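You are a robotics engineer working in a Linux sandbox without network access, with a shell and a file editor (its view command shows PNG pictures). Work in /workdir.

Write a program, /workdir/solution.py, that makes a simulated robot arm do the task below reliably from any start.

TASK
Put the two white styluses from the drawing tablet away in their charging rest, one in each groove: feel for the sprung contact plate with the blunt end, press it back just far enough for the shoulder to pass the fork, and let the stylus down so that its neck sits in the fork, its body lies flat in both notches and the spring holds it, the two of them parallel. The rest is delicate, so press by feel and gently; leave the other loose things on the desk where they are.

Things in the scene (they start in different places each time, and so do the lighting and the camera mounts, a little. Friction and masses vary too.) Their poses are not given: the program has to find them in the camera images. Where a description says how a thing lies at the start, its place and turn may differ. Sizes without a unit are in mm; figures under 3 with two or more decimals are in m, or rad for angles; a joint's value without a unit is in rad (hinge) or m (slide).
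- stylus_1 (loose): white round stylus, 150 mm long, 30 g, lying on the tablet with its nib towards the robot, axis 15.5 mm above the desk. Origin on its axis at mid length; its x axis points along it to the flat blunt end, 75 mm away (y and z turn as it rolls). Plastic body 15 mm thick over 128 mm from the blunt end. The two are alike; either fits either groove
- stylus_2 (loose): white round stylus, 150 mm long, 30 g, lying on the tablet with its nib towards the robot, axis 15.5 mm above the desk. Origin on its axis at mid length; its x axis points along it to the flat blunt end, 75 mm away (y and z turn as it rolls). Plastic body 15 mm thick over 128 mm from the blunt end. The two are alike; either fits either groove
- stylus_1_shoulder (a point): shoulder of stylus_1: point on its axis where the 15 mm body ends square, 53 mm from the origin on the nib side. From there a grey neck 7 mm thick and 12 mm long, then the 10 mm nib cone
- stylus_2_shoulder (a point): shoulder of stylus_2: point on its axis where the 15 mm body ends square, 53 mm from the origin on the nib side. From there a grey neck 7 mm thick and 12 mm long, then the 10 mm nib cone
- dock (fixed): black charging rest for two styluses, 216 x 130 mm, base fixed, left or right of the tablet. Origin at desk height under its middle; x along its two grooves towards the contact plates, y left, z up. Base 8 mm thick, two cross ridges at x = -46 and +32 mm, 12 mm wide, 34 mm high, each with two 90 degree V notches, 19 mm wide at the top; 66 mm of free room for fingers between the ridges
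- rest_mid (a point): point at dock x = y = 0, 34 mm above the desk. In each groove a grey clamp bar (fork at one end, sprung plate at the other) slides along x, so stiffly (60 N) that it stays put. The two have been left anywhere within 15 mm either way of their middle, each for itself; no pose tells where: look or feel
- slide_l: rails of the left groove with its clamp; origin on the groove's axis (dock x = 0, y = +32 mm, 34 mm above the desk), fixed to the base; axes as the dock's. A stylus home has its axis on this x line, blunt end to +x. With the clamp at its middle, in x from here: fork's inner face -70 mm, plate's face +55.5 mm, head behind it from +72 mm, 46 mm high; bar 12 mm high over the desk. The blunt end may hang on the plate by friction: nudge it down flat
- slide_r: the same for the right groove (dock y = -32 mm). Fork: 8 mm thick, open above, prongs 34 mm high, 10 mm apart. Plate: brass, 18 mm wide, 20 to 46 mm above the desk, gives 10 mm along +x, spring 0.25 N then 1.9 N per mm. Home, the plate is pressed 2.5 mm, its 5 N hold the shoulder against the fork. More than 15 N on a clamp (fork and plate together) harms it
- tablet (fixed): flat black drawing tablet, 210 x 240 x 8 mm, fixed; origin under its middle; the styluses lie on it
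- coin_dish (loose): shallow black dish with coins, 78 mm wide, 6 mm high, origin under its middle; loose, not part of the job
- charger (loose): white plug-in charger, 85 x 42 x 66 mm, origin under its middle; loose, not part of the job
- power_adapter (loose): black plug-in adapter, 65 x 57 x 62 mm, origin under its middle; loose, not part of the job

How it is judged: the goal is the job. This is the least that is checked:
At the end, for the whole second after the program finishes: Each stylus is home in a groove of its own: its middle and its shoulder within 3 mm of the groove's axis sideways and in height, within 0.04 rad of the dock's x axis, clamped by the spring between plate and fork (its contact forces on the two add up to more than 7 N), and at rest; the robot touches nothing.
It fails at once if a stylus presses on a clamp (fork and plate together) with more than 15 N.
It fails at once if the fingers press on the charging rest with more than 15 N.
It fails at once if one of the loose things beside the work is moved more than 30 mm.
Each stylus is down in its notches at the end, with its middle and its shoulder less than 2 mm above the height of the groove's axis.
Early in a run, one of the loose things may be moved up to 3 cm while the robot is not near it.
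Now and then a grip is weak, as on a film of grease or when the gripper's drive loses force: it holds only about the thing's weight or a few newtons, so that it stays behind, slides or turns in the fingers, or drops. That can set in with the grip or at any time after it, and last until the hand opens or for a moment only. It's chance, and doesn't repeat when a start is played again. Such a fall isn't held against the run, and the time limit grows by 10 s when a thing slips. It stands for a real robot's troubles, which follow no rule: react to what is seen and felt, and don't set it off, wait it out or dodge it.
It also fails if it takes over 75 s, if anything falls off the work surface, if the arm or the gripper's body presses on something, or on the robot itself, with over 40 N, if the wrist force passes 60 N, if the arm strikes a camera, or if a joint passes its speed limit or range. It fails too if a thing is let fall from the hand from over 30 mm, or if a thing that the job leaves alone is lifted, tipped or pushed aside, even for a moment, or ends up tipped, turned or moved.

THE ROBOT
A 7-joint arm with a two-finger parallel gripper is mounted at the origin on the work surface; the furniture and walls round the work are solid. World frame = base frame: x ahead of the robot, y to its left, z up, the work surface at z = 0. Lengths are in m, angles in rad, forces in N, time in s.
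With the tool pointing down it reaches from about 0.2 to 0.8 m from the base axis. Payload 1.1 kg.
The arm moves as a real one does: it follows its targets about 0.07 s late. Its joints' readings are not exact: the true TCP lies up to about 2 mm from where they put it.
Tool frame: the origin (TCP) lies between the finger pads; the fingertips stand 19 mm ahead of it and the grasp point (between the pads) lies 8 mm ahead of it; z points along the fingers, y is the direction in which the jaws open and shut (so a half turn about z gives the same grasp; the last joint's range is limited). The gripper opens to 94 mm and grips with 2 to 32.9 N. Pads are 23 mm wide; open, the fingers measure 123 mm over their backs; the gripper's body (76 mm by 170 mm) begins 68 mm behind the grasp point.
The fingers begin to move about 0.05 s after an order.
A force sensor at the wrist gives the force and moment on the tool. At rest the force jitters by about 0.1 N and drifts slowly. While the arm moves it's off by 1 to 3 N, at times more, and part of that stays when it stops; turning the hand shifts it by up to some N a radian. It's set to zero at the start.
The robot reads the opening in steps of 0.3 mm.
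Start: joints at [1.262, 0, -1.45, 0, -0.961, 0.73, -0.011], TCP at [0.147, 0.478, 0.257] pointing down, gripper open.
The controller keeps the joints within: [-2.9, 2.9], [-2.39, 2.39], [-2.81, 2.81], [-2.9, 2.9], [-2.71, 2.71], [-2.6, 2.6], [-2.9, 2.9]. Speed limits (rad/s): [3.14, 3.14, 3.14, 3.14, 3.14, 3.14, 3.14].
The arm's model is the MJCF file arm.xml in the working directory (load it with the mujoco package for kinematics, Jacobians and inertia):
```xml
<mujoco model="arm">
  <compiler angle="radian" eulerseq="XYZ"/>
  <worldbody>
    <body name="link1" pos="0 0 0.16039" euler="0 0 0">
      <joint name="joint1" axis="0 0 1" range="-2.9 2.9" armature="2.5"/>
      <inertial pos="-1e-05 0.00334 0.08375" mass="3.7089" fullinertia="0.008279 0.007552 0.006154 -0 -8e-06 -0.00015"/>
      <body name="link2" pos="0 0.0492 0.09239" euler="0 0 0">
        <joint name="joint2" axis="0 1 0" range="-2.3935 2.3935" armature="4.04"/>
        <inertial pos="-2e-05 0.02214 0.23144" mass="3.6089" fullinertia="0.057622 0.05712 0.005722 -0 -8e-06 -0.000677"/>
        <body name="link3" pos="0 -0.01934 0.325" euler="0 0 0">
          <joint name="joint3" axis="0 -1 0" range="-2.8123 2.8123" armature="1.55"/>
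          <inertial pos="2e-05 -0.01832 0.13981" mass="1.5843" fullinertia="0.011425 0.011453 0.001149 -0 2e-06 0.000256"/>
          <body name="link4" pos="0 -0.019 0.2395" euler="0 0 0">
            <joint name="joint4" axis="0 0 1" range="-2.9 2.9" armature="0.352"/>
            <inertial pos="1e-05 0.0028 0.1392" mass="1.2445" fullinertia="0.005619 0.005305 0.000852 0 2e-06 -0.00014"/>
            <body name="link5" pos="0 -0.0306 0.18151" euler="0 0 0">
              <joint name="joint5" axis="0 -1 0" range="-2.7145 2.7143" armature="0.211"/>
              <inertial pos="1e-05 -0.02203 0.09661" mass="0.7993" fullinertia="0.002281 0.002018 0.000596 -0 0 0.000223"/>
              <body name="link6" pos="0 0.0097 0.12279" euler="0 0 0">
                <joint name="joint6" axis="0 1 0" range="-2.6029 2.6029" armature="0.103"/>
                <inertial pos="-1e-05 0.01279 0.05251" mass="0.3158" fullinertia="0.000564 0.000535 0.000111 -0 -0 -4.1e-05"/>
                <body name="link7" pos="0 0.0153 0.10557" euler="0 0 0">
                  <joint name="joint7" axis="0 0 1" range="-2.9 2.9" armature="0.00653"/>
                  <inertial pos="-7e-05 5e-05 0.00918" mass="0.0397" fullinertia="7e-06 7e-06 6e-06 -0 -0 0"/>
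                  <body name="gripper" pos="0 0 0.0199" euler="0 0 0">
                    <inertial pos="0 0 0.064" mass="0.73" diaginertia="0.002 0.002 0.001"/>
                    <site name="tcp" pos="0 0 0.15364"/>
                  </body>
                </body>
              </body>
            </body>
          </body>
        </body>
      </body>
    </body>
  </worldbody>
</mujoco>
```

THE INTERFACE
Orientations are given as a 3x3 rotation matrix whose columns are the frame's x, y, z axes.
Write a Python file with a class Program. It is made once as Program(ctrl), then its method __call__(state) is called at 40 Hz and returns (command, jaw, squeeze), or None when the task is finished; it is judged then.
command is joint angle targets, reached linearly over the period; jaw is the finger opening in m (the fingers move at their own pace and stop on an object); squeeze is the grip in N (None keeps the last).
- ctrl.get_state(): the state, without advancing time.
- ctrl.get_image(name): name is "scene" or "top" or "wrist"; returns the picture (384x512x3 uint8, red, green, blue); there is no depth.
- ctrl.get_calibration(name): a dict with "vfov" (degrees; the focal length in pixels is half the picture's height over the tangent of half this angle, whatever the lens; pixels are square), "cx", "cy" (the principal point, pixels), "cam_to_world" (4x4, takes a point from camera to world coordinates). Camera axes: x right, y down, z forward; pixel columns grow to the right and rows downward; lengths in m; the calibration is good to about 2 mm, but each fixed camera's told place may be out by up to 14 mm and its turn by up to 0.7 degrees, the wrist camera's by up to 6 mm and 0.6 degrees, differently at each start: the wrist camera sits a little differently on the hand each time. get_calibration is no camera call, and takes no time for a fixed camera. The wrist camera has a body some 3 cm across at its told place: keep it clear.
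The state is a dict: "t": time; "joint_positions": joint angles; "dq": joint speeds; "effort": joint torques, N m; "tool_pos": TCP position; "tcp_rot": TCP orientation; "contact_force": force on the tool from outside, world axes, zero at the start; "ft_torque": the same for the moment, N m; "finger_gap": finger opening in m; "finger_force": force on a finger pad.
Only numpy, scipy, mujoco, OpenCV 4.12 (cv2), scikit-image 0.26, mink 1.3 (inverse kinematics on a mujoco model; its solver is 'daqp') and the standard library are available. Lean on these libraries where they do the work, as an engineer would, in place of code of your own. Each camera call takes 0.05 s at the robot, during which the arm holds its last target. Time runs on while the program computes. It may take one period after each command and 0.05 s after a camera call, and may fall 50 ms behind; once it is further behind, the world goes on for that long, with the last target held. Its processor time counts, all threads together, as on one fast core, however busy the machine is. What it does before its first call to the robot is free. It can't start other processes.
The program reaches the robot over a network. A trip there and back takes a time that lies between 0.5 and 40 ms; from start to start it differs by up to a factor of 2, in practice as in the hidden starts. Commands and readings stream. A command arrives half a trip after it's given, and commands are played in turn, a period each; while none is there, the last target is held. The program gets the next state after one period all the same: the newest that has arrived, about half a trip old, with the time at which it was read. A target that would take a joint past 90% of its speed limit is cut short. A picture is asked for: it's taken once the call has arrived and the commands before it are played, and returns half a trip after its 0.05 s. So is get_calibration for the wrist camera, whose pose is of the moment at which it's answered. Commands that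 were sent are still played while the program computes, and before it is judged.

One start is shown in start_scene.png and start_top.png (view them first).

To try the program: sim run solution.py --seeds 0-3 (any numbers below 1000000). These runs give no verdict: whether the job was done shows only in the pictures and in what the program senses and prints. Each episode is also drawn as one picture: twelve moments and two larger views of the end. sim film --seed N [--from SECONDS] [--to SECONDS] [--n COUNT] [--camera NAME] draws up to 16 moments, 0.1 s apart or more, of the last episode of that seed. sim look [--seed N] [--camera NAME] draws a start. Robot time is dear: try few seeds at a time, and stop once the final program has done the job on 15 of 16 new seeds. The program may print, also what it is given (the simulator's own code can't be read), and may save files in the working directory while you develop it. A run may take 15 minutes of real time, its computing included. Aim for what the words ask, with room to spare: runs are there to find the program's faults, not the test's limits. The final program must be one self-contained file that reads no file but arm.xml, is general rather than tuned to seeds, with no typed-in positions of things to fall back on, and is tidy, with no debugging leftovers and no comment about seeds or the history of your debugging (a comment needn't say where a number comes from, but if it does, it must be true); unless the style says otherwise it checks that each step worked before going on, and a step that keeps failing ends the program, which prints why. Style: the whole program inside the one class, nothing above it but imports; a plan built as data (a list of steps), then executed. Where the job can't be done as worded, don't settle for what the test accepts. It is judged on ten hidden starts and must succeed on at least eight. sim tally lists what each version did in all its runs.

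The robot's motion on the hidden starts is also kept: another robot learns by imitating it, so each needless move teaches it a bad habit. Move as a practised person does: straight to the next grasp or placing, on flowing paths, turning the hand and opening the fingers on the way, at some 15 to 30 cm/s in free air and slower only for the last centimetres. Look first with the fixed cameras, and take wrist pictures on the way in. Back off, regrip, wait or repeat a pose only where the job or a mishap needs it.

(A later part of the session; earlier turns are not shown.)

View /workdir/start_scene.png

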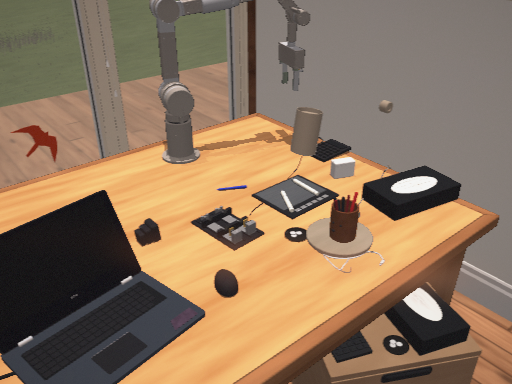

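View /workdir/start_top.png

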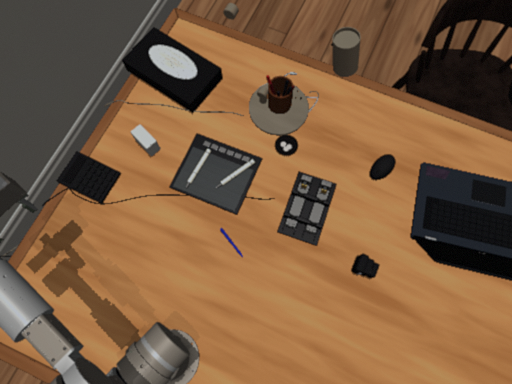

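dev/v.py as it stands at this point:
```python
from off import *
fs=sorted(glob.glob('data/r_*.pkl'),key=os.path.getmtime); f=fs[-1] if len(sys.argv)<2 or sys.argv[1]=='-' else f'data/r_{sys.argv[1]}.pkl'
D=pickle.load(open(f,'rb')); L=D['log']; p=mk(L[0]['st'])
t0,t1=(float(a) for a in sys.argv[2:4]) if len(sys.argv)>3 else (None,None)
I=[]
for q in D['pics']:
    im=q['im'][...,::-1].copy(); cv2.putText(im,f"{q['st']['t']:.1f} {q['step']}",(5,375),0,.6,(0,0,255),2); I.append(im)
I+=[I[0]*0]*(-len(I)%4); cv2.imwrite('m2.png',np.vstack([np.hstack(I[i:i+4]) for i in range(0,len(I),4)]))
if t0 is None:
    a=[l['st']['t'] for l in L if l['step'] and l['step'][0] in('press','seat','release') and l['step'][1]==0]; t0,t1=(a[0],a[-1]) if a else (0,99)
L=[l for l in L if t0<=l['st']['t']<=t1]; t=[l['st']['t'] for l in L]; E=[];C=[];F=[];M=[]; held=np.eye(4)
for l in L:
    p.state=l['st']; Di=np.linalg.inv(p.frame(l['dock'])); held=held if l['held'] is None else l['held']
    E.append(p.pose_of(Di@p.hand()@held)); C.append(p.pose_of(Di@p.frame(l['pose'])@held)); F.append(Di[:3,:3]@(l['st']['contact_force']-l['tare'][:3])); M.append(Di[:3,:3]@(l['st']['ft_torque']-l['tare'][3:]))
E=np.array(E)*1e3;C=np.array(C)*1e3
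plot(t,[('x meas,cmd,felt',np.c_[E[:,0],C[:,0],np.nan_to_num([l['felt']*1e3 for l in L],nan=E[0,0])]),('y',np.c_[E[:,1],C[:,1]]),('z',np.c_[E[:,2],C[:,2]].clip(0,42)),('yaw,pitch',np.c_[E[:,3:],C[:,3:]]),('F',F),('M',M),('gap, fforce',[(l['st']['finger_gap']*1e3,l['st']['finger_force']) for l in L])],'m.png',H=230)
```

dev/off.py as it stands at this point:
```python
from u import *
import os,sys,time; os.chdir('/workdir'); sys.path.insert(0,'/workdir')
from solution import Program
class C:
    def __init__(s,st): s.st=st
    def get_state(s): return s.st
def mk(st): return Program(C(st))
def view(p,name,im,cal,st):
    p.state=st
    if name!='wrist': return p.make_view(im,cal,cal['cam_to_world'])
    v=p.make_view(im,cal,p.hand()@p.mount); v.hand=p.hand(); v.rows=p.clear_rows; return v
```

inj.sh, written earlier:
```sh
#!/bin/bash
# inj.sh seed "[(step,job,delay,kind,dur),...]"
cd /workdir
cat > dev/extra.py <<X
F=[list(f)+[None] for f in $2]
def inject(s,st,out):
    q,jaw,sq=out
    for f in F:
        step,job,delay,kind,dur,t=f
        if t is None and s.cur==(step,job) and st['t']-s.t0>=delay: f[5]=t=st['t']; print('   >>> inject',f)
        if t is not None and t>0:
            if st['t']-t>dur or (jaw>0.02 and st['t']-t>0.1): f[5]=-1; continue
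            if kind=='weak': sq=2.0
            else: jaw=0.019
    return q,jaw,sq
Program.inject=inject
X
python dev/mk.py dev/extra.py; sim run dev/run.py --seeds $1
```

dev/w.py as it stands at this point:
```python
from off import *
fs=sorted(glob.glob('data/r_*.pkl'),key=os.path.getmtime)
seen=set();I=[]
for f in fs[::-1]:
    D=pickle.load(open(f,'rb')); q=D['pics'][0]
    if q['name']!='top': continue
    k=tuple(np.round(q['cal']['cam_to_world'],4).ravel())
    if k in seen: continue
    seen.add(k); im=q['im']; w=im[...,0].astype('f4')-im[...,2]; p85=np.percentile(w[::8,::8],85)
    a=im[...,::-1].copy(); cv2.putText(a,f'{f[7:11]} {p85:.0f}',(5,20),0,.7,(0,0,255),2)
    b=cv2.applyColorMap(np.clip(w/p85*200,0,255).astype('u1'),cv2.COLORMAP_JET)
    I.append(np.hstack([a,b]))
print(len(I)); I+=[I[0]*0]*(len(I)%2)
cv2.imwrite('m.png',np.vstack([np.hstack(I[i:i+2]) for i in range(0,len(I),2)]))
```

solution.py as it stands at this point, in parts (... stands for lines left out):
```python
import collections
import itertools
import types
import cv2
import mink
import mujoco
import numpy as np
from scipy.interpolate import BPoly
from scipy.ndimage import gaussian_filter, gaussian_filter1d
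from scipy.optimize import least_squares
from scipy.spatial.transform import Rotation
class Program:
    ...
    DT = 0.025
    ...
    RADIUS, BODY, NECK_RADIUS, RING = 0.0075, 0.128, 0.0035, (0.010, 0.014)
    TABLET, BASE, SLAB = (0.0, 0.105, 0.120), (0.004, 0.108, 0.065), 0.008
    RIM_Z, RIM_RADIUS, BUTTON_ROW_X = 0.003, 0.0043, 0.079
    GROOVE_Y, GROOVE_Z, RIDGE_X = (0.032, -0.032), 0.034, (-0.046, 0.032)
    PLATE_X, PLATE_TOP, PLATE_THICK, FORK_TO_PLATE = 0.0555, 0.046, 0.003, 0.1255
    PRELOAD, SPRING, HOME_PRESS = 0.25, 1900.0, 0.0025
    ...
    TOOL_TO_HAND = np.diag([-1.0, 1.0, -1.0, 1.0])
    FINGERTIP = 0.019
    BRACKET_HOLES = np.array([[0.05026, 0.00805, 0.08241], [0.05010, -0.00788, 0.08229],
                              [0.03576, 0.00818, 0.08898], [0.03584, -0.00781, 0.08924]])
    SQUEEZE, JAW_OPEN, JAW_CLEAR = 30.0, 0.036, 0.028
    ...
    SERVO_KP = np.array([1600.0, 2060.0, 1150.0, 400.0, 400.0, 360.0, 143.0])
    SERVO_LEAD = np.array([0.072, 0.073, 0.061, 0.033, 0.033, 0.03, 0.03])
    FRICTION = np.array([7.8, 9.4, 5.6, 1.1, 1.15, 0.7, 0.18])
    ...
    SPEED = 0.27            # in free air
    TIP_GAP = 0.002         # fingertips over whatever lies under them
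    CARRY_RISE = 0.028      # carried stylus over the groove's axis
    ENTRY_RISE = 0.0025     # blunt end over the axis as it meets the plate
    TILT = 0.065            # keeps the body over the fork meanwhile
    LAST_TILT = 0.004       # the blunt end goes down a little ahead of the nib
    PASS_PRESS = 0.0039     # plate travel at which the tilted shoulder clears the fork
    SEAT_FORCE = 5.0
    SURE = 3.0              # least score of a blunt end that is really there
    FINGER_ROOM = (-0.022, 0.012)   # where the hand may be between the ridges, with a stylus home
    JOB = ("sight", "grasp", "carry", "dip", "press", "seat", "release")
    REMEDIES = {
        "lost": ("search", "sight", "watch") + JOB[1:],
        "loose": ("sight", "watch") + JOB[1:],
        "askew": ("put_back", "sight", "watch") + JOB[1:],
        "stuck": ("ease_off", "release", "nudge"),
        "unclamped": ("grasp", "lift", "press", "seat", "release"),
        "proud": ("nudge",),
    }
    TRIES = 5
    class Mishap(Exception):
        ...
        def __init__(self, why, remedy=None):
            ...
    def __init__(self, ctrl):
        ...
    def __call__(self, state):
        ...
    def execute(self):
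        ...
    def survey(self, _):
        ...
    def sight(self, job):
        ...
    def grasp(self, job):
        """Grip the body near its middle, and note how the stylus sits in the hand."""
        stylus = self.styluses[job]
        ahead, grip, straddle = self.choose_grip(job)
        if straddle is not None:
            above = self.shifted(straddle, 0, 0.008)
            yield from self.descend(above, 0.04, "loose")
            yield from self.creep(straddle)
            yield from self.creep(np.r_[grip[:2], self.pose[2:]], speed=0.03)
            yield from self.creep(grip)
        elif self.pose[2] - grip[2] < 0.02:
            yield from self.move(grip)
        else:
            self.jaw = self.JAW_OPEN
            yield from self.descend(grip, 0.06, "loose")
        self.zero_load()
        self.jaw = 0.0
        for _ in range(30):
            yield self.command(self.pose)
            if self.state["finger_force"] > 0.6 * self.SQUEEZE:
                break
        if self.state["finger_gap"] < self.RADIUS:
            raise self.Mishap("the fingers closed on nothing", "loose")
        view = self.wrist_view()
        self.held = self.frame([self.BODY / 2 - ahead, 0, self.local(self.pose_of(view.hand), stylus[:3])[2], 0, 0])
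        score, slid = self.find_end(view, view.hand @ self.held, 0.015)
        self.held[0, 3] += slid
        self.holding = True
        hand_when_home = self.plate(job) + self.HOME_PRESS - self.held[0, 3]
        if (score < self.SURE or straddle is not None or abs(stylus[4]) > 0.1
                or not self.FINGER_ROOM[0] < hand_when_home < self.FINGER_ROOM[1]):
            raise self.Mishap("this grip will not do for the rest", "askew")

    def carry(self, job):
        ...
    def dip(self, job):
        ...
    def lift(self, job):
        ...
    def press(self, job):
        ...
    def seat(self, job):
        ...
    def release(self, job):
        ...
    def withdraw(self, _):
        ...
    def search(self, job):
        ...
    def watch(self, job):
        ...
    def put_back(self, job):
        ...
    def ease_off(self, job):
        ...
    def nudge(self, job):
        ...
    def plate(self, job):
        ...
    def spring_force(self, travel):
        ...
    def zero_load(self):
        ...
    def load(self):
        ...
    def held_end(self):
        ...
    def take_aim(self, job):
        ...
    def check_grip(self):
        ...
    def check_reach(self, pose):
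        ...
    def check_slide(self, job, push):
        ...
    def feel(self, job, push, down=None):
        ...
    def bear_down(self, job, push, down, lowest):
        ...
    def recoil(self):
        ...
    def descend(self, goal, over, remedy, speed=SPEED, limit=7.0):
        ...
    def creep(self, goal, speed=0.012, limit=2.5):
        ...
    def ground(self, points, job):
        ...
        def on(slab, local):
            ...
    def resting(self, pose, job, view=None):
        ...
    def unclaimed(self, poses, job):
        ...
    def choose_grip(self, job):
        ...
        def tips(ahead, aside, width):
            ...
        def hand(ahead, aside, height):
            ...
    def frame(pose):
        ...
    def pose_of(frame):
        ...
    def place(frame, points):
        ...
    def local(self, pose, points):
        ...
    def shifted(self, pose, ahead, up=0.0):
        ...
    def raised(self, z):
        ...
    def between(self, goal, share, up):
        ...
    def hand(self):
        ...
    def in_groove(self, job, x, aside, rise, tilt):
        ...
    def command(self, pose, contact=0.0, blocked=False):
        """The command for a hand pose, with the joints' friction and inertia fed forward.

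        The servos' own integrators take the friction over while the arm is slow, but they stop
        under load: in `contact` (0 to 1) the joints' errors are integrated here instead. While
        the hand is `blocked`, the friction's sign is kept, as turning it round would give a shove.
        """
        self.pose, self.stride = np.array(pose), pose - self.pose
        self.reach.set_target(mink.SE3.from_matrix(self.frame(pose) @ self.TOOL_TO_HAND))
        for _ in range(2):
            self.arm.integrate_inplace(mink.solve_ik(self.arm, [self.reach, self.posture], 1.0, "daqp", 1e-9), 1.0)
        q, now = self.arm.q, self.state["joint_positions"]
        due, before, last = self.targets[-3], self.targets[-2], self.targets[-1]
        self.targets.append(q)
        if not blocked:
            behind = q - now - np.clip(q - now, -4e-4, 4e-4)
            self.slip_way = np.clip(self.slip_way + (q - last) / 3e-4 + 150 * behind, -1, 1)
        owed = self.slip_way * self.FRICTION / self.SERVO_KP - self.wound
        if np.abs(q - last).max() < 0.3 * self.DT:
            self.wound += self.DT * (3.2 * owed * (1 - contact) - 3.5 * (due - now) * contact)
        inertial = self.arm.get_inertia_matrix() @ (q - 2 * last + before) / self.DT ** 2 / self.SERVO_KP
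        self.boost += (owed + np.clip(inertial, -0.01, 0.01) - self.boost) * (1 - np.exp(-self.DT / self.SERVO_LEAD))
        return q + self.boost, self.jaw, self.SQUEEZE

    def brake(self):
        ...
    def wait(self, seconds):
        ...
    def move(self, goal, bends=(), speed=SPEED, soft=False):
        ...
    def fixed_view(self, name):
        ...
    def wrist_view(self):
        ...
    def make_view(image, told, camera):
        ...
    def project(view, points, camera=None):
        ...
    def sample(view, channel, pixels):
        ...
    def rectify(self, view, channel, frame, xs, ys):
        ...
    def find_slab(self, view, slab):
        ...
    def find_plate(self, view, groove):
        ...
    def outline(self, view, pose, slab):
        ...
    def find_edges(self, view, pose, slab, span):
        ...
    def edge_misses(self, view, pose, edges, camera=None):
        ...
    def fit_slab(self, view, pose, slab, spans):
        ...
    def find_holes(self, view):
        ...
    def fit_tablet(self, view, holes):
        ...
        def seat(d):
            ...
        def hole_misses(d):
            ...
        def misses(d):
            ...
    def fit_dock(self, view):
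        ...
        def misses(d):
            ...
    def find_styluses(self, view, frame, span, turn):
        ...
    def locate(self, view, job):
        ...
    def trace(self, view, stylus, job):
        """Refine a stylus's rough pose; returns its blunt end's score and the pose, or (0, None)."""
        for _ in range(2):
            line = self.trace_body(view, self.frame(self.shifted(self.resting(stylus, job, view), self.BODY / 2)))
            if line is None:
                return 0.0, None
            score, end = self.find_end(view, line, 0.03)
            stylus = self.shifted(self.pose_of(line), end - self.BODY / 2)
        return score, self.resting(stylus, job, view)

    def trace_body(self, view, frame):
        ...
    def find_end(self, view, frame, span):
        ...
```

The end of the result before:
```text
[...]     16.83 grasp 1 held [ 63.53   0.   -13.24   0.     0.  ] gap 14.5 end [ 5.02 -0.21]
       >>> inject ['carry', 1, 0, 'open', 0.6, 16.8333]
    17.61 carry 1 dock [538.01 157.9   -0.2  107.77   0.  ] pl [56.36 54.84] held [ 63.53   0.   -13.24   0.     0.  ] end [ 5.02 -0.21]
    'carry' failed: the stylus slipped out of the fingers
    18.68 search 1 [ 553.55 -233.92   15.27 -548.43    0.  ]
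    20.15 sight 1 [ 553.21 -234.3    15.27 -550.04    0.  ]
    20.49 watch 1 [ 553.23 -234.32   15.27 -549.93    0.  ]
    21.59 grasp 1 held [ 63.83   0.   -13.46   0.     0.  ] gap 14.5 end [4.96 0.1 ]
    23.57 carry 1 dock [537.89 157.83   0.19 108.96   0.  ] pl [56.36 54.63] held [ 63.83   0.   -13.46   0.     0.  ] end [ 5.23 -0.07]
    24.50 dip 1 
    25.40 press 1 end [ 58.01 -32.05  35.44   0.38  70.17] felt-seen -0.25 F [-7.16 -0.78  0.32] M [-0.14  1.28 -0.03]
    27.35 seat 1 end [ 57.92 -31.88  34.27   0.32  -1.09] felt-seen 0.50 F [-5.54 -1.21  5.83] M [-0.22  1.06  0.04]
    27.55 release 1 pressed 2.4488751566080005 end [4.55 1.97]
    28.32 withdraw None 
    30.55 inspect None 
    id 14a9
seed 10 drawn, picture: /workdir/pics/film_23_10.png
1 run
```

```bash
cd /workdir; dev/inj.sh 11 "[('carry',0,1.15,'open',0.3),('seat',1,0.5,'weak',99)]"; dev/inj.sh 12 "[('dip',0,0.1,'open',0.3),('carry',1,0.75,'open',0.3)]"
```

```text
seed 11: ran (31.46 s, 0.47 s of it while the program computed)
  peaks (forces smoothed over 0.04 s; joint_speed as a share of its limit): {'wrist_N': 8.56, 'joint_speed': 0.22}
  printed:
    3.52 survey None mount [ 75.87  -6.95 135.63] tab [ 577.68 -170.06    0.12 -112.12    0.  ] dock [ 543.58  136.14    0.12 -176.64    0.  ] pl [52.85 56.28]
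    3.52 sight 0 [ 606.8  -115.24   15.62 -299.53    0.  ]
    5.09 grasp 0 held [ 63.39   0.   -13.71   0.     0.  ] gap 14.5 end [4.57 0.45]
       >>> inject ['carry', 0, 1.15, 'open', 0.3, 6.2667]
    6.74 carry 0 dock [ 543.58  136.14    0.12 -176.64    0.  ] pl [52.85 56.28] held [ 63.39   0.   -13.71   0.     0.  ] end [4.57 0.45]
    'carry' failed: the stylus slipped out of the fingers
    7.44 sight 0 [ 549.38  160.25   40.09 -322.03  -59.93]
    7.74 watch 0 [ 549.43  160.32   40.09 -321.72  -59.93]
    8.97 grasp 0 held [ 62.54   0.   -13.34   0.     0.  ] gap 14.5 end [ 4.33 -0.4 ]
    9.72 carry 0 dock [ 543.78  137.71   -0.2  -171.88    0.  ] pl [51.26 56.28] held [ 62.54   0.   -13.34   0.     0.  ] end [ 4.67 -0.02]
    10.64 dip 0 
    11.57 press 0 end [54.93 31.7  35.64  0.12 69.69] felt-seen -0.12 F [-7.45  0.1   0.79] M [ 0.    1.3  -0.01]
    13.47 seat 0 end [54.53 32.58 34.54  0.48 -0.21] felt-seen 0.45 F [-5.61  0.78  5.88] M [ 0.11  1.08 -0.01]
    13.67 release 0 pressed 2.5417250205583413 end [4.19 2.42]
    15.64 sight 1 [ 569.3  -214.77   15.62 -211.71    0.  ]
    16.77 grasp 1 held [ 64.22   0.   -13.26   0.     0.  ] gap 14.5 end [ 4.57 -0.09]
    18.60 carry 1 dock [ 543.71  137.74   -0.58 -172.79    0.  ] pl [51.26 54.81] held [ 64.22   0.   -13.26   0.     0.  ] end [4.71 0.27]
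    19.36 dip 1 
    'dip' failed: something was in the way
    19.38 ease_off 1 end [ 52.27 -32.12  38.75  -1.92  64.27] felt-seen -2.61 F [-0.39  1.83  2.43] M [ 0.34  0.1  -0.06]
    19.58 release 1 pressed 0.059157354390028394 end [ 4.11 -2.37]
    'release' failed: the spring does not hold the stylus
    20.51 grasp 1 held [ 63.75   0.   -13.77   0.     0.  ] gap 14.2 end [4.08 0.03]
    20.96 lift 1 
    21.73 press 1 end [ 58.1  -32.55  35.46  -0.4   69.8 ] felt-seen -0.42 F [-7.31 -0.74  0.62] M [-0.13  1.22 -0.04]
       >>> inject ['seat', 1, 0.5, 'weak', 99, 22.2333]
    22.31 seat 1 end [ 61.5  -31.62  37.24  -0.63  30.9 ] felt-seen 5.14 F [-3.21  0.02 -0.81] M [-0.01  0.64 -0.01]
    'seat' failed: the stylus slides in the fingers
    22.76 ease_off 1 end [ 60.72 -30.3   37.17   3.63  18.1 ] felt-seen 6.05 F [ 0.01 -0.53  0.55] M [-0.08  0.04  0.03]
    22.96 release 1 pressed -0.01652328531644154 end [ 4.19 -0.11]
    'release' failed: the spring does not hold the stylus
    23.88 grasp 1 held [ 63.2    0.   -13.82   0.     0.  ] gap 14.2 end [ 4.2  -0.52]
    24.33 lift 1 
    25.01 press 1 end [ 58.4  -32.28  35.5    0.18  69.76] felt-seen -0.10 F [-7.28 -0.31  0.64] M [0.02 1.28 0.  ]
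    26.91 seat 1 end [ 58.16 -31.51  34.72   0.52  -0.59] felt-seen 0.54 F [-5.6   0.72  5.89] M [ 0.2   1.07 -0.03]
    27.11 release 1 pressed 2.4026055932025447 end [4.23 2.25]
    27.88 withdraw None 
    30.11 inspect None 
    id d21c
seed 11 drawn, picture: /workdir/pics/film_24_11.png
1 run
seed 12: ran (46.06 s, 1.57 s of it while the program computed)
  peaks (forces smoothed over 0.04 s; joint_speed as a share of its limit): {'wrist_N': 9.19, 'joint_speed': 0.29}
  printed:
    3.01 survey None mount [ 69.32  -7.64 129.8 ] tab [ 602.18  126.     -0.48 -138.05    0.  ] dock [ 591.78 -222.51   -0.48  141.32    0.  ] pl [68.51 42.8 ]
    3.01 sight 0 [ 602.98   73.62   15.02 -189.31    0.  ]
    4.53 grasp 0 held [ 58.71   0.   -13.79   0.     0.  ] gap 14.5 end [ 5.19 -0.21]
    6.38 carry 0 dock [ 594.87 -223.27   -0.28  152.71    0.  ] pl [68.51 42.25] held [ 58.71   0.   -13.79   0.     0.  ] end [4.83 0.1 ]
       >>> inject ['dip', 0, 0.1, 'open', 0.3, 6.5]
    6.97 dip 0 
    'dip' failed: the stylus slipped out of the fingers
    7.70 sight 0 [ 568.   -259.92   36.41  152.64   44.97]
    8.01 watch 0 [ 567.96 -259.91   36.41  153.1    44.97]
    9.73 grasp 0 held [ 54.82   0.   -13.49   0.     0.  ] gap 14.2 end [4.74 0.12]
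    'grasp' failed: this grip will not do for the rest
    12.68 put_back 0 
    13.46 sight 0 [ 582.73   59.38   15.02 -149.12    0.  ]
    14.38 watch 0 [ 627.23   52.83   15.02 -144.93    0.  ]
    15.67 grasp 0 held [ 63.84   0.   -13.86   0.     0.  ] gap 14.5 end [2.64 5.14]
    'grasp' failed: this grip will not do for the rest
    17.82 put_back 0 
    18.57 sight 0 [ 582.64   58.04   15.02 -138.05   -0.  ]
    'sight' failed: the stylus's blunt end is not to be seen
    19.49 search 0 [ 532.7    66.61   15.02 -142.05    0.  ]
    20.63 sight 0 [ 532.45   66.24   15.02 -138.1     0.  ]
    20.98 watch 0 [ 532.4    66.26   15.02 -139.87    0.  ]
    22.19 grasp 0 held [ 58.35   0.   -13.64   0.     0.  ] gap 14.5 end [ 5.11 -0.36]
    24.02 carry 0 dock [ 594.87 -223.26   -0.22  152.67    0.  ] pl [68.51 42.33] held [ 58.35   0.   -13.64   0.     0.  ] end [4.67 0.18]
    24.94 dip 0 
    25.79 press 0 end [ 45.67 -31.6   35.73  -0.38  69.36] felt-seen -0.36 F [-7.27 -0.72  0.35] M [-0.14  1.27 -0.04]
    27.99 seat 0 end [ 45.29 -32.42  33.82  -0.13   0.52] felt-seen -0.13 F [-6.13 -0.69  6.59] M [-0.05  1.2   0.03]
    28.19 release 0 pressed 2.5370836352851462 end [4.54 2.4 ]
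    30.39 sight 1 [626.36 185.56  15.02  63.57   0.  ]
    31.54 grasp 1 held [ 68.85   0.   -13.38   0.     0.  ] gap 14.5 end [ 4.72 -0.36]
       >>> inject ['carry', 1, 0.75, 'open', 0.3, 32.3]
    32.75 carry 1 dock [ 594.87 -223.26   -0.22  152.67    0.  ] pl [68.51 42.33] held [ 68.85   0.   -13.38   0.     0.  ] end [ 4.72 -0.36]
    'carry' failed: the stylus slipped out of the fingers
    33.83 search 1 [650.32 -92.97   7.02 198.62   0.  ]
    35.17 sight 1 [650.05 -93.24   7.02 197.66   0.  ]
    35.42 watch 1 [650.06 -93.27   7.02 200.12   0.  ]
    36.58 grasp 1 held [ 68.89   0.   -13.41   0.     0.  ] gap 14.5 end [ 5.03 -0.31]
    37.67 carry 1 dock [ 595.06 -223.19   -0.36  150.81    0.  ] pl [67.37 42.33] held [ 68.89   0.   -13.41   0.     0.  ] end [4.64 0.14]
    38.60 dip 1 
    39.48 press 1 end [70.71 32.32 35.53 -0.33 69.97] felt-seen -0.30 F [-7.17 -0.65  0.47] M [-0.15  1.33 -0.03]
    41.70 seat 1 end [70.36 31.43 34.02  0.17 -0.45] felt-seen 0.75 F [-4.52 -0.15  6.59] M [-0.07  1.02  0.08]
    41.90 release 1 pressed 2.4039365524952117 end [4.78 2.31]
    42.67 withdraw None 
    44.71 inspect None 
    id 789b
seed 12 drawn, picture: /workdir/pics/film_25_12.png
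1 run
```

```bash
cd /workdir/dev; python v.py d21c 18.3 21; cp ../m.png ../m3.png; python v.py 789b
```

View /workdir/m3.png

View /workdir/m2.png

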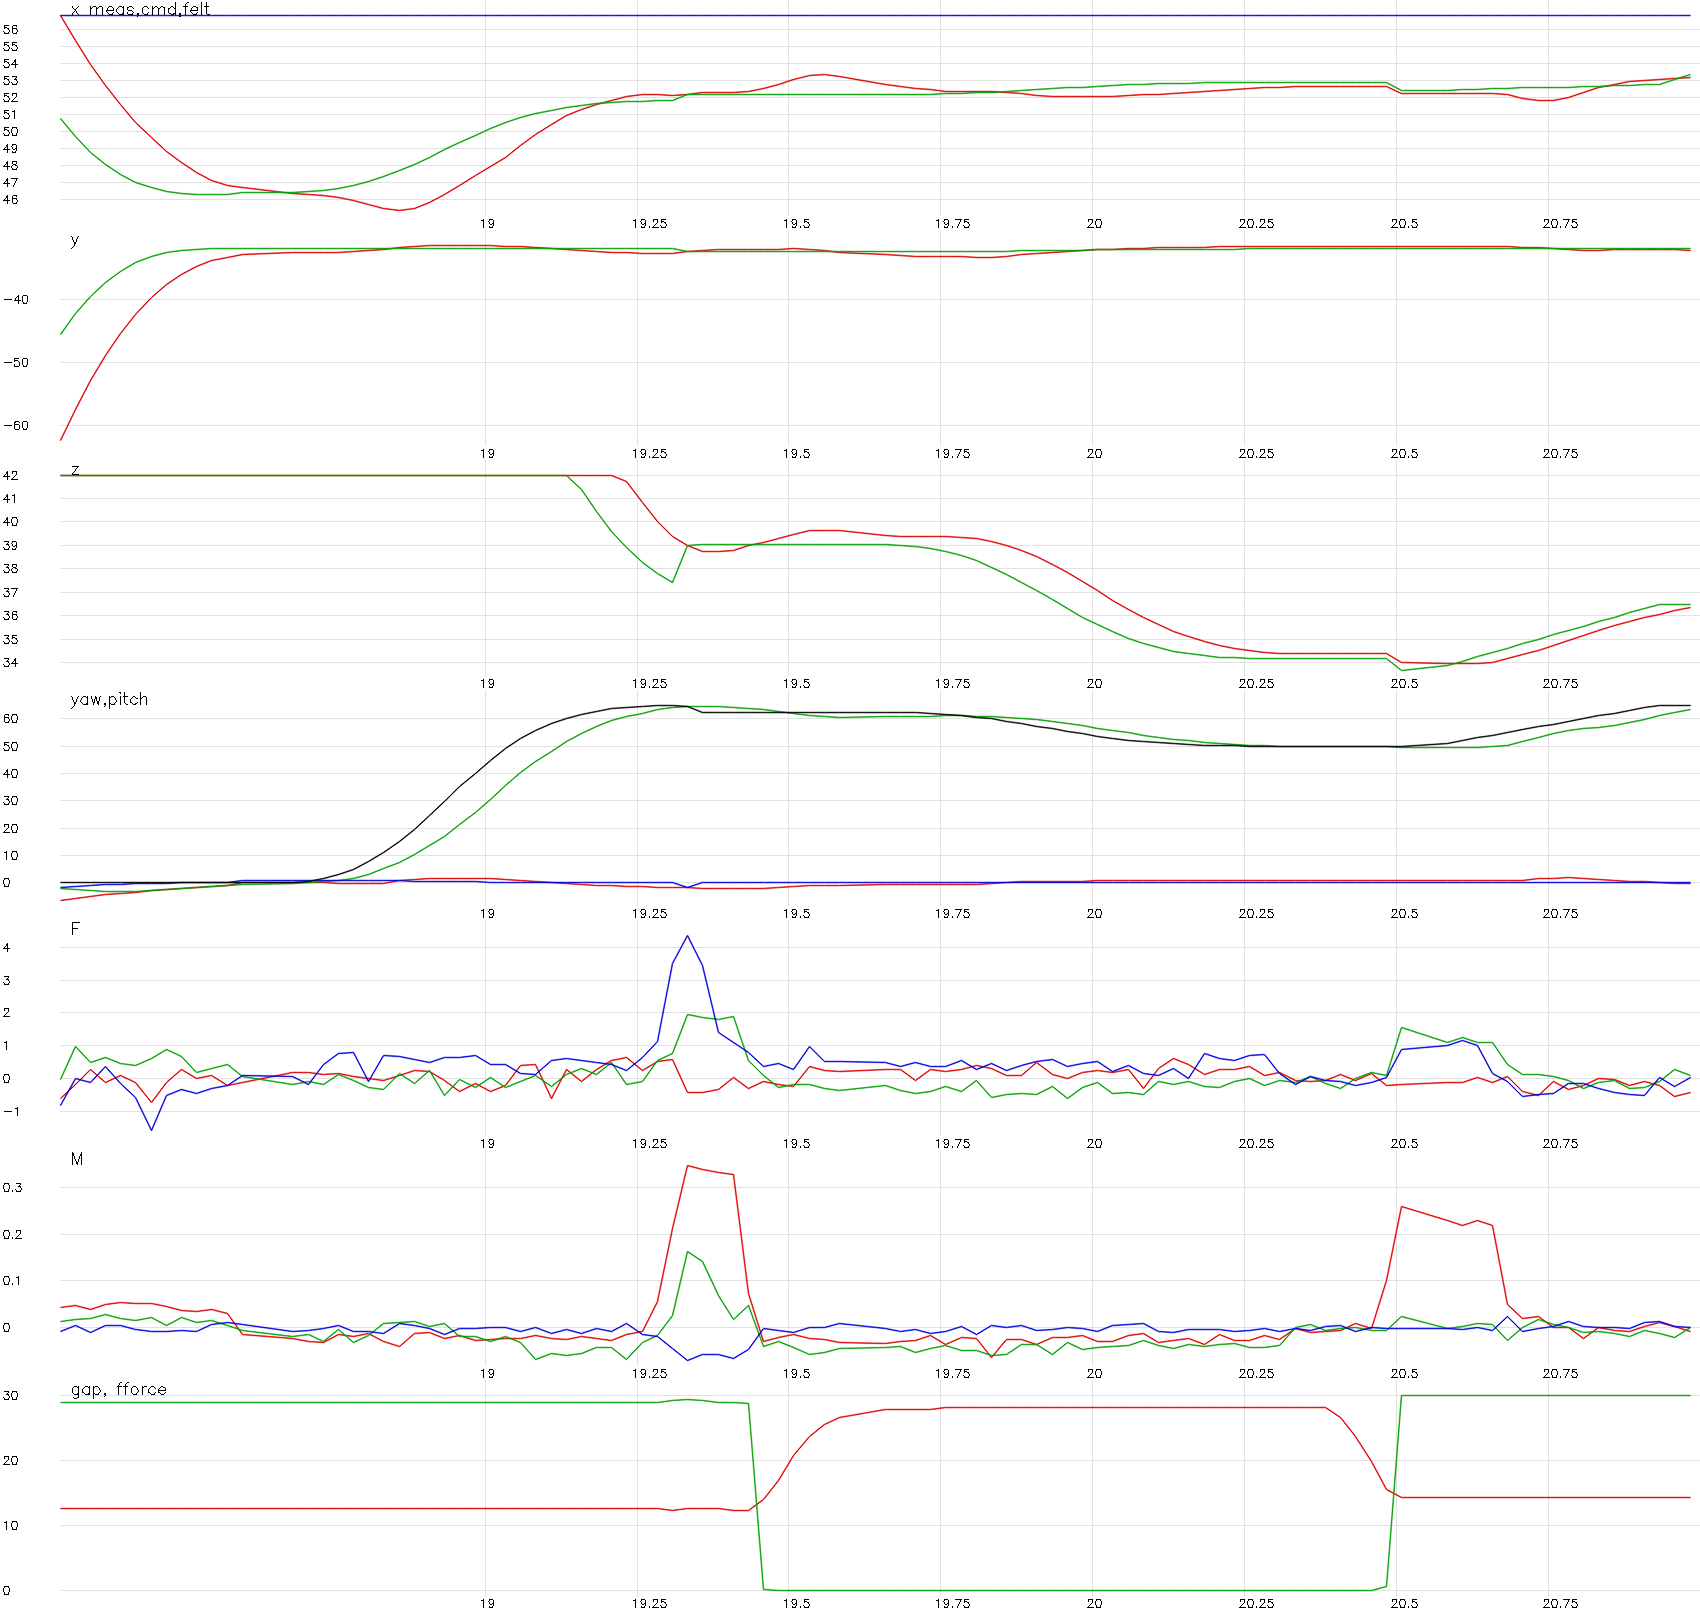

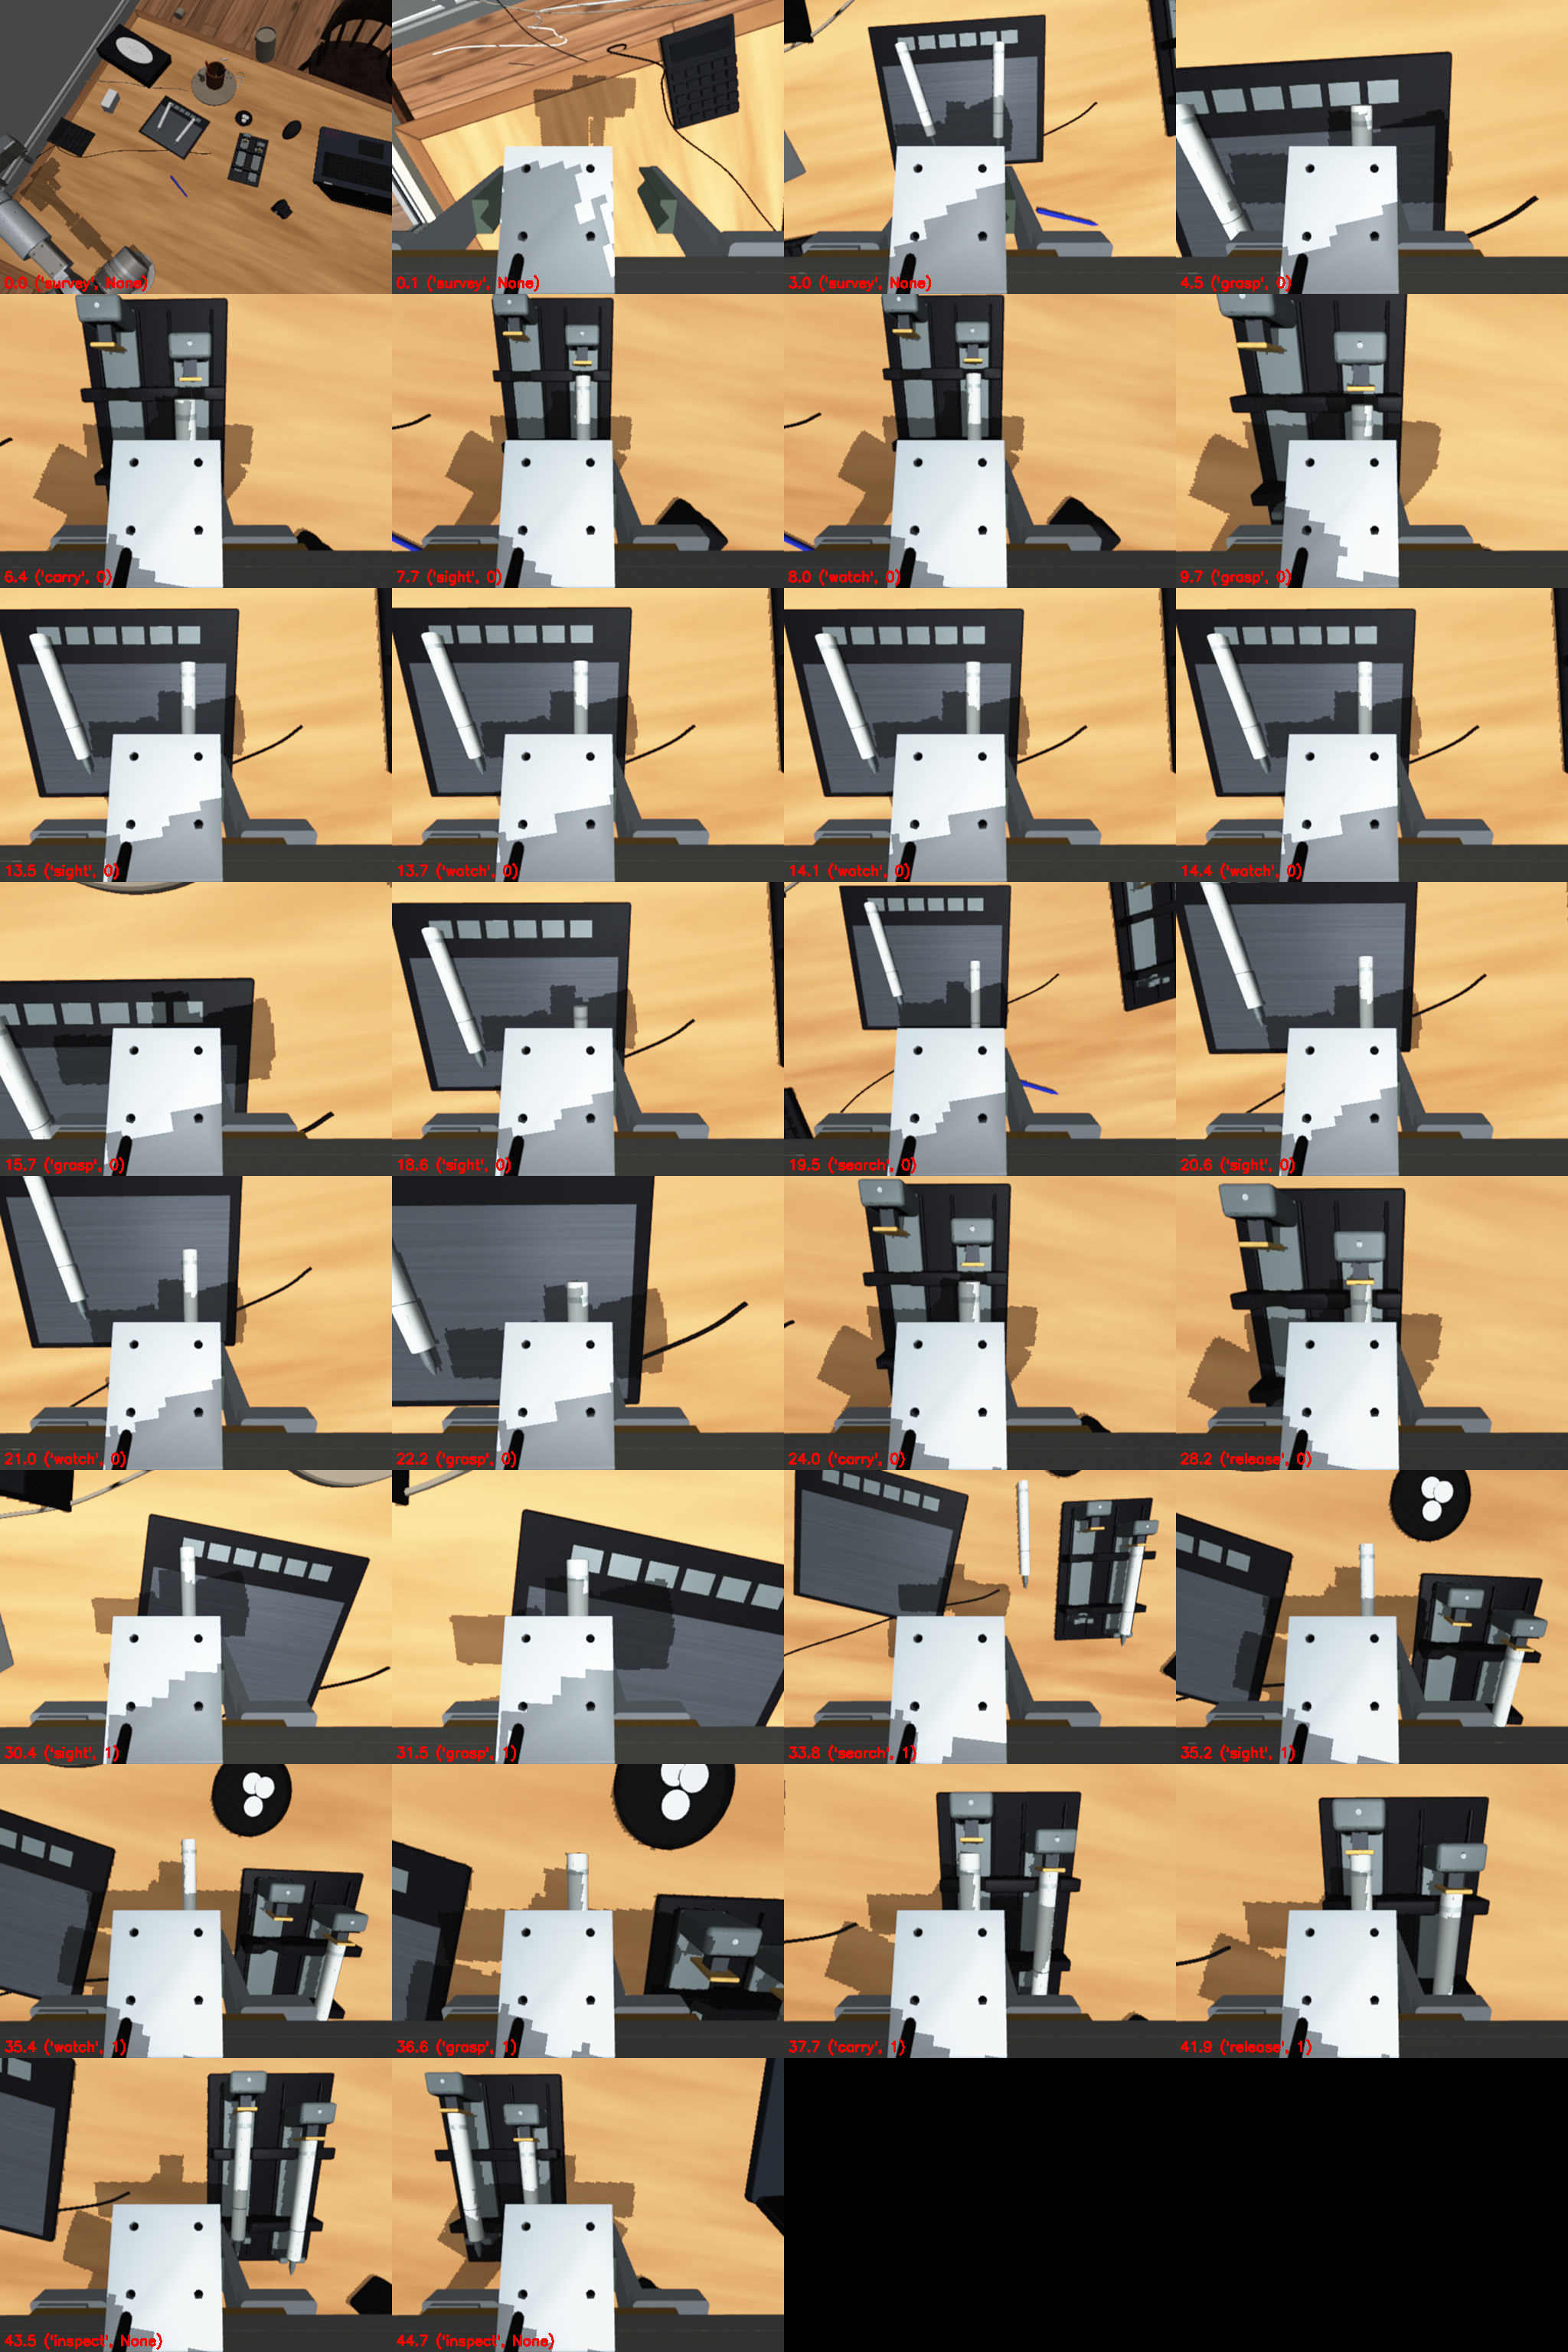

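```bash
cd /workdir; python - <<'E'
s=open('solution.py').read()
s=s.replace("""        for _ in range(2):
            line = self.trace_body(view""","""        for span in (0.07, 0.015):
            line = self.trace_body(view""").replace("score, end = self.find_end(view, line, 0.03)","score, end = self.find_end(view, line, span)")
s=s.replace("""        if (score < self.SURE or straddle is not None or abs(stylus[4]) > 0.1
                or not self.FINGER_ROOM[0] < hand_when_home < self.FINGER_ROOM[1]):
""","""        rolled = straddle is not None and np.linalg.norm(straddle[:2] - grip[:2]) > 0.005
        shallow = self.held[2, 3] + self.FINGERTIP < self.RADIUS - 2 * self.TIP_GAP
        if (score < self.SURE or rolled or shallow or abs(stylus[4]) > 0.1
                or not self.FINGER_ROOM[0] < hand_when_home < self.FINGER_ROOM[1]):
""")
open('solution.py','w').write(s)
E
cd dev; cat > si.py <<'E'
from off import *
for f in sorted(glob.glob('data/r_*.pkl'),key=os.path.getmtime)[-int(sys.argv[1]):]:
    D=pickle.load(open(f,'rb'))
    if len(D['pics'])<3: continue
    p=mk(D['log'][0]['st']); p.lens=D['pics'][1]['cal']; e0=D['ev'][0][3]
    p.mount=e0['mount']; p.find_holes(p.make_view(D['pics'][1]['im'],p.lens,np.eye(4)))
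    fe=p.find_end; rec=[]
    def g(v,fr,sp):
        r=fe(v,fr,sp)
        if sp>.02:
            o=[fe(v,fr@p.frame([x,0,0,0,0]),.002)[0]-.4 for x in np.arange(-sp,sp,.004) if abs(x-r[1])>.006]
            rec.append((round(float(r[0]),1),round(float(r[1]*1e3)),round(float(max(o)),1)))
        return r
    p.find_end=g
    for k,q in enumerate(D['pics']):
        if k==2 or q['step'] and q['step'][0] in('sight','watch'):
            j=q['step'][1] or 0
            e=e0 if k==2 else [e[3] for e in D['ev'] if e[2]<q['st']['t']-.06][-1]
            a=[e[3] for e in D['ev'] if e[2]>=q['st']['t']-.06 and e[0] in('sight','watch')][0]
            p.tablet,p.dock,p.plates,p.styluses=e['tablet'],e['dock'],list(e['plates']),list(e['styluses'].copy())
            v=view(p,'wrist',q['im'],p.lens,q['st']); rec.clear(); t=time.time()
            try: p.locate(v,j); print(f[7:11],round(q['st']['t'],1),j,(p.styluses[j]-a['styluses'][j])*1e3,rec)
            except p.Mishap as m: print(f[7:11],round(q['st']['t'],1),j,m,rec)
E
python si.py 15
```

```text
19f4 2.8 0 [ 0.0745 -0.0404  0.      0.0166  0.    ] [(4.7, 2, 2.3)]
19f4 11.9 1 [ 0.2232 -0.0052  0.     -0.0708  0.    ] [(4.2, -29, 2.5)]
1299 3.4 0 [ 0.0124  0.006   0.     -0.0241  0.    ] [(4.8, 1, 1.9)]
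1299 13.0 1 [-0.1182  0.0074  0.      0.0281  0.    ] [(3.0, 14, 2.3)]
d1d1 3.2 0 [0.1739 0.0798 0.     0.0302 0.    ] [(4.1, -1, 2.1)]
d1d1 12.9 1 [-0.0352  0.0061  0.      0.0192  0.    ] [(4.1, -4, 2.3)]
5203 3.2 0 [ 0.0609 -0.0036  0.      0.1166  0.    ] [(4.4, -3, 2.8)]
5203 13.1 1 [ 0.1908 -0.0548  0.      0.1132  0.    ] [(4.9, -2, 2.0)]
9d24 2.9 0 [ 0.2899 -0.7397  0.     25.2251  0.    ] [(4.8, 0, 2.2)]
9d24 4.8 0 [-13.9176   5.3012   0.      -1.2058   0.    ] [(4.5, -1, 2.3)]
9d24 5.1 0 [-13.5211   5.1527   0.      -2.287    0.    ] [(4.5, -1, 2.4)]
9d24 9.2 0 [-14.4662   2.2706   0.      -5.8686   0.    ] [(4.3, -49, 2.5)]
9d24 12.0 0 the stylus is not where it was []
9d24 12.2 0 the stylus is not where it was []
9d24 14.6 0 the stylus is not where it was []
9d24 15.0 0 the stylus is not where it was []
9d24 17.5 0 the stylus is not where it was []
9d24 17.8 0 the stylus is not where it was []
9d24 18.1 0 the stylus is not where it was []
eb86 3.1 0 [ 0.0675 -0.0214  0.      0.0444  0.    ] [(4.4, -2, 2.0)]
eb86 12.3 1 [-0.0878 -0.0138  0.     -0.0167  0.    ] [(4.4, -2, 2.2)]
1865 3.5 0 [ 0.2192  0.1169  0.     -0.0289  0.    ] [(4.5, -1, 1.8)]
1865 12.7 1 [ 0.1465 -0.0148  0.     -0.1242  0.    ] [(4.7, -2, 1.8)]
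1865 19.0 1 [ 0.0468 -0.6094  0.     -2.4467  0.    ] [(4.4, -34, 2.3)]
1865 21.8 1 the stylus is not where it was []
660d 3.3 0 [-0.1013 -0.0108  0.     -0.1176  0.    ] [(3.7, -16, 2.5)]
60bf 2.9 0 [-0.  0.  0.  0.  0.] [(4.8, 0, 2.1)]
60bf 12.0 1 [ 0.      0.      0.     -0.0002  0.    ] [(4.8, -1, 2.4)]
be59 3.5 0 [-0. -0.  0.  0.  0.] [(3.6, -16, 2.3)]
be59 12.8 1 [ 0. -0.  0.  0.  0.] [(3.6, -3, 2.4)]
844e 3.5 0 [-0. -0.  0.  0.  0.] [(4.5, -1, 1.8)]
844e 12.8 1 [-0.  0.  0.  0.  0.] [(4.7, -2, 1.8)]
14a9 3.6 0 [-0.  0.  0.  0.  0.] [(5.0, 1, 2.3)]
14a9 15.7 1 [-0.  0.  0.  0.  0.] [(4.7, -2, 2.1)]
14a9 20.1 1 [ 0.     -0.      0.      0.0002  0.    ] [(4.7, -2, 2.1)]
14a9 20.5 1 [-0.  0.  0. -0.  0.] [(4.7, -2, 2.0)]
d21c 3.5 0 [-0.  0.  0.  0.  0.] [(4.0, -1, 2.6)]
d21c 7.4 0 the stylus is not where it was []
d21c 7.7 0 [ 0. -0.  0. -0.  0.] [(4.3, -1, 2.5)]
d21c 15.6 1 [ 0. -0.  0.  0.  0.] [(4.2, -2, 2.4)]
789b 3.0 0 [-0.  0.  0. -0.  0.] [(4.3, 1, 2.2)]
789b 7.7 0 the stylus is not where it was []
789b 8.0 0 [-0. -0.  0.  0.  0.] [(4.1, -3, 3.8)]
789b 13.5 0 [ 0.0061  0.0275  0.     -1.3638  0.    ] [(3.8, -34, 2.4)]
789b 13.7 0 [-44.6021   6.543    0.      -4.4814   0.    ] [(3.8, -34, 2.5)]
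789b 14.1 0 [-44.6745   6.6966   0.      -7.3095   0.    ] [(3.8, -34, 2.7)]
789b 14.4 0 [-44.6808   6.6832   0.      -6.8738   0.    ] [(3.9, -34, 2.5)]
789b 18.6 0 the stylus's blunt end is not to be seen []
789b 20.6 0 [ 0. -0.  0.  0.  0.] [(4.3, -2, 1.8)]
789b 21.0 0 [ 0. -0.  0.  0.  0.] [(4.2, -2, 1.7)]
789b 30.4 1 [-0. -0.  0.  0.  0.] [(4.3, -1, 2.0)]
789b 35.2 1 [0. 0. 0. 0. 0.] [(4.3, -2, 2.1)]
789b 35.4 1 [-0. -0.  0.  0.  0.] [(4.5, -2, 2.2)]
```

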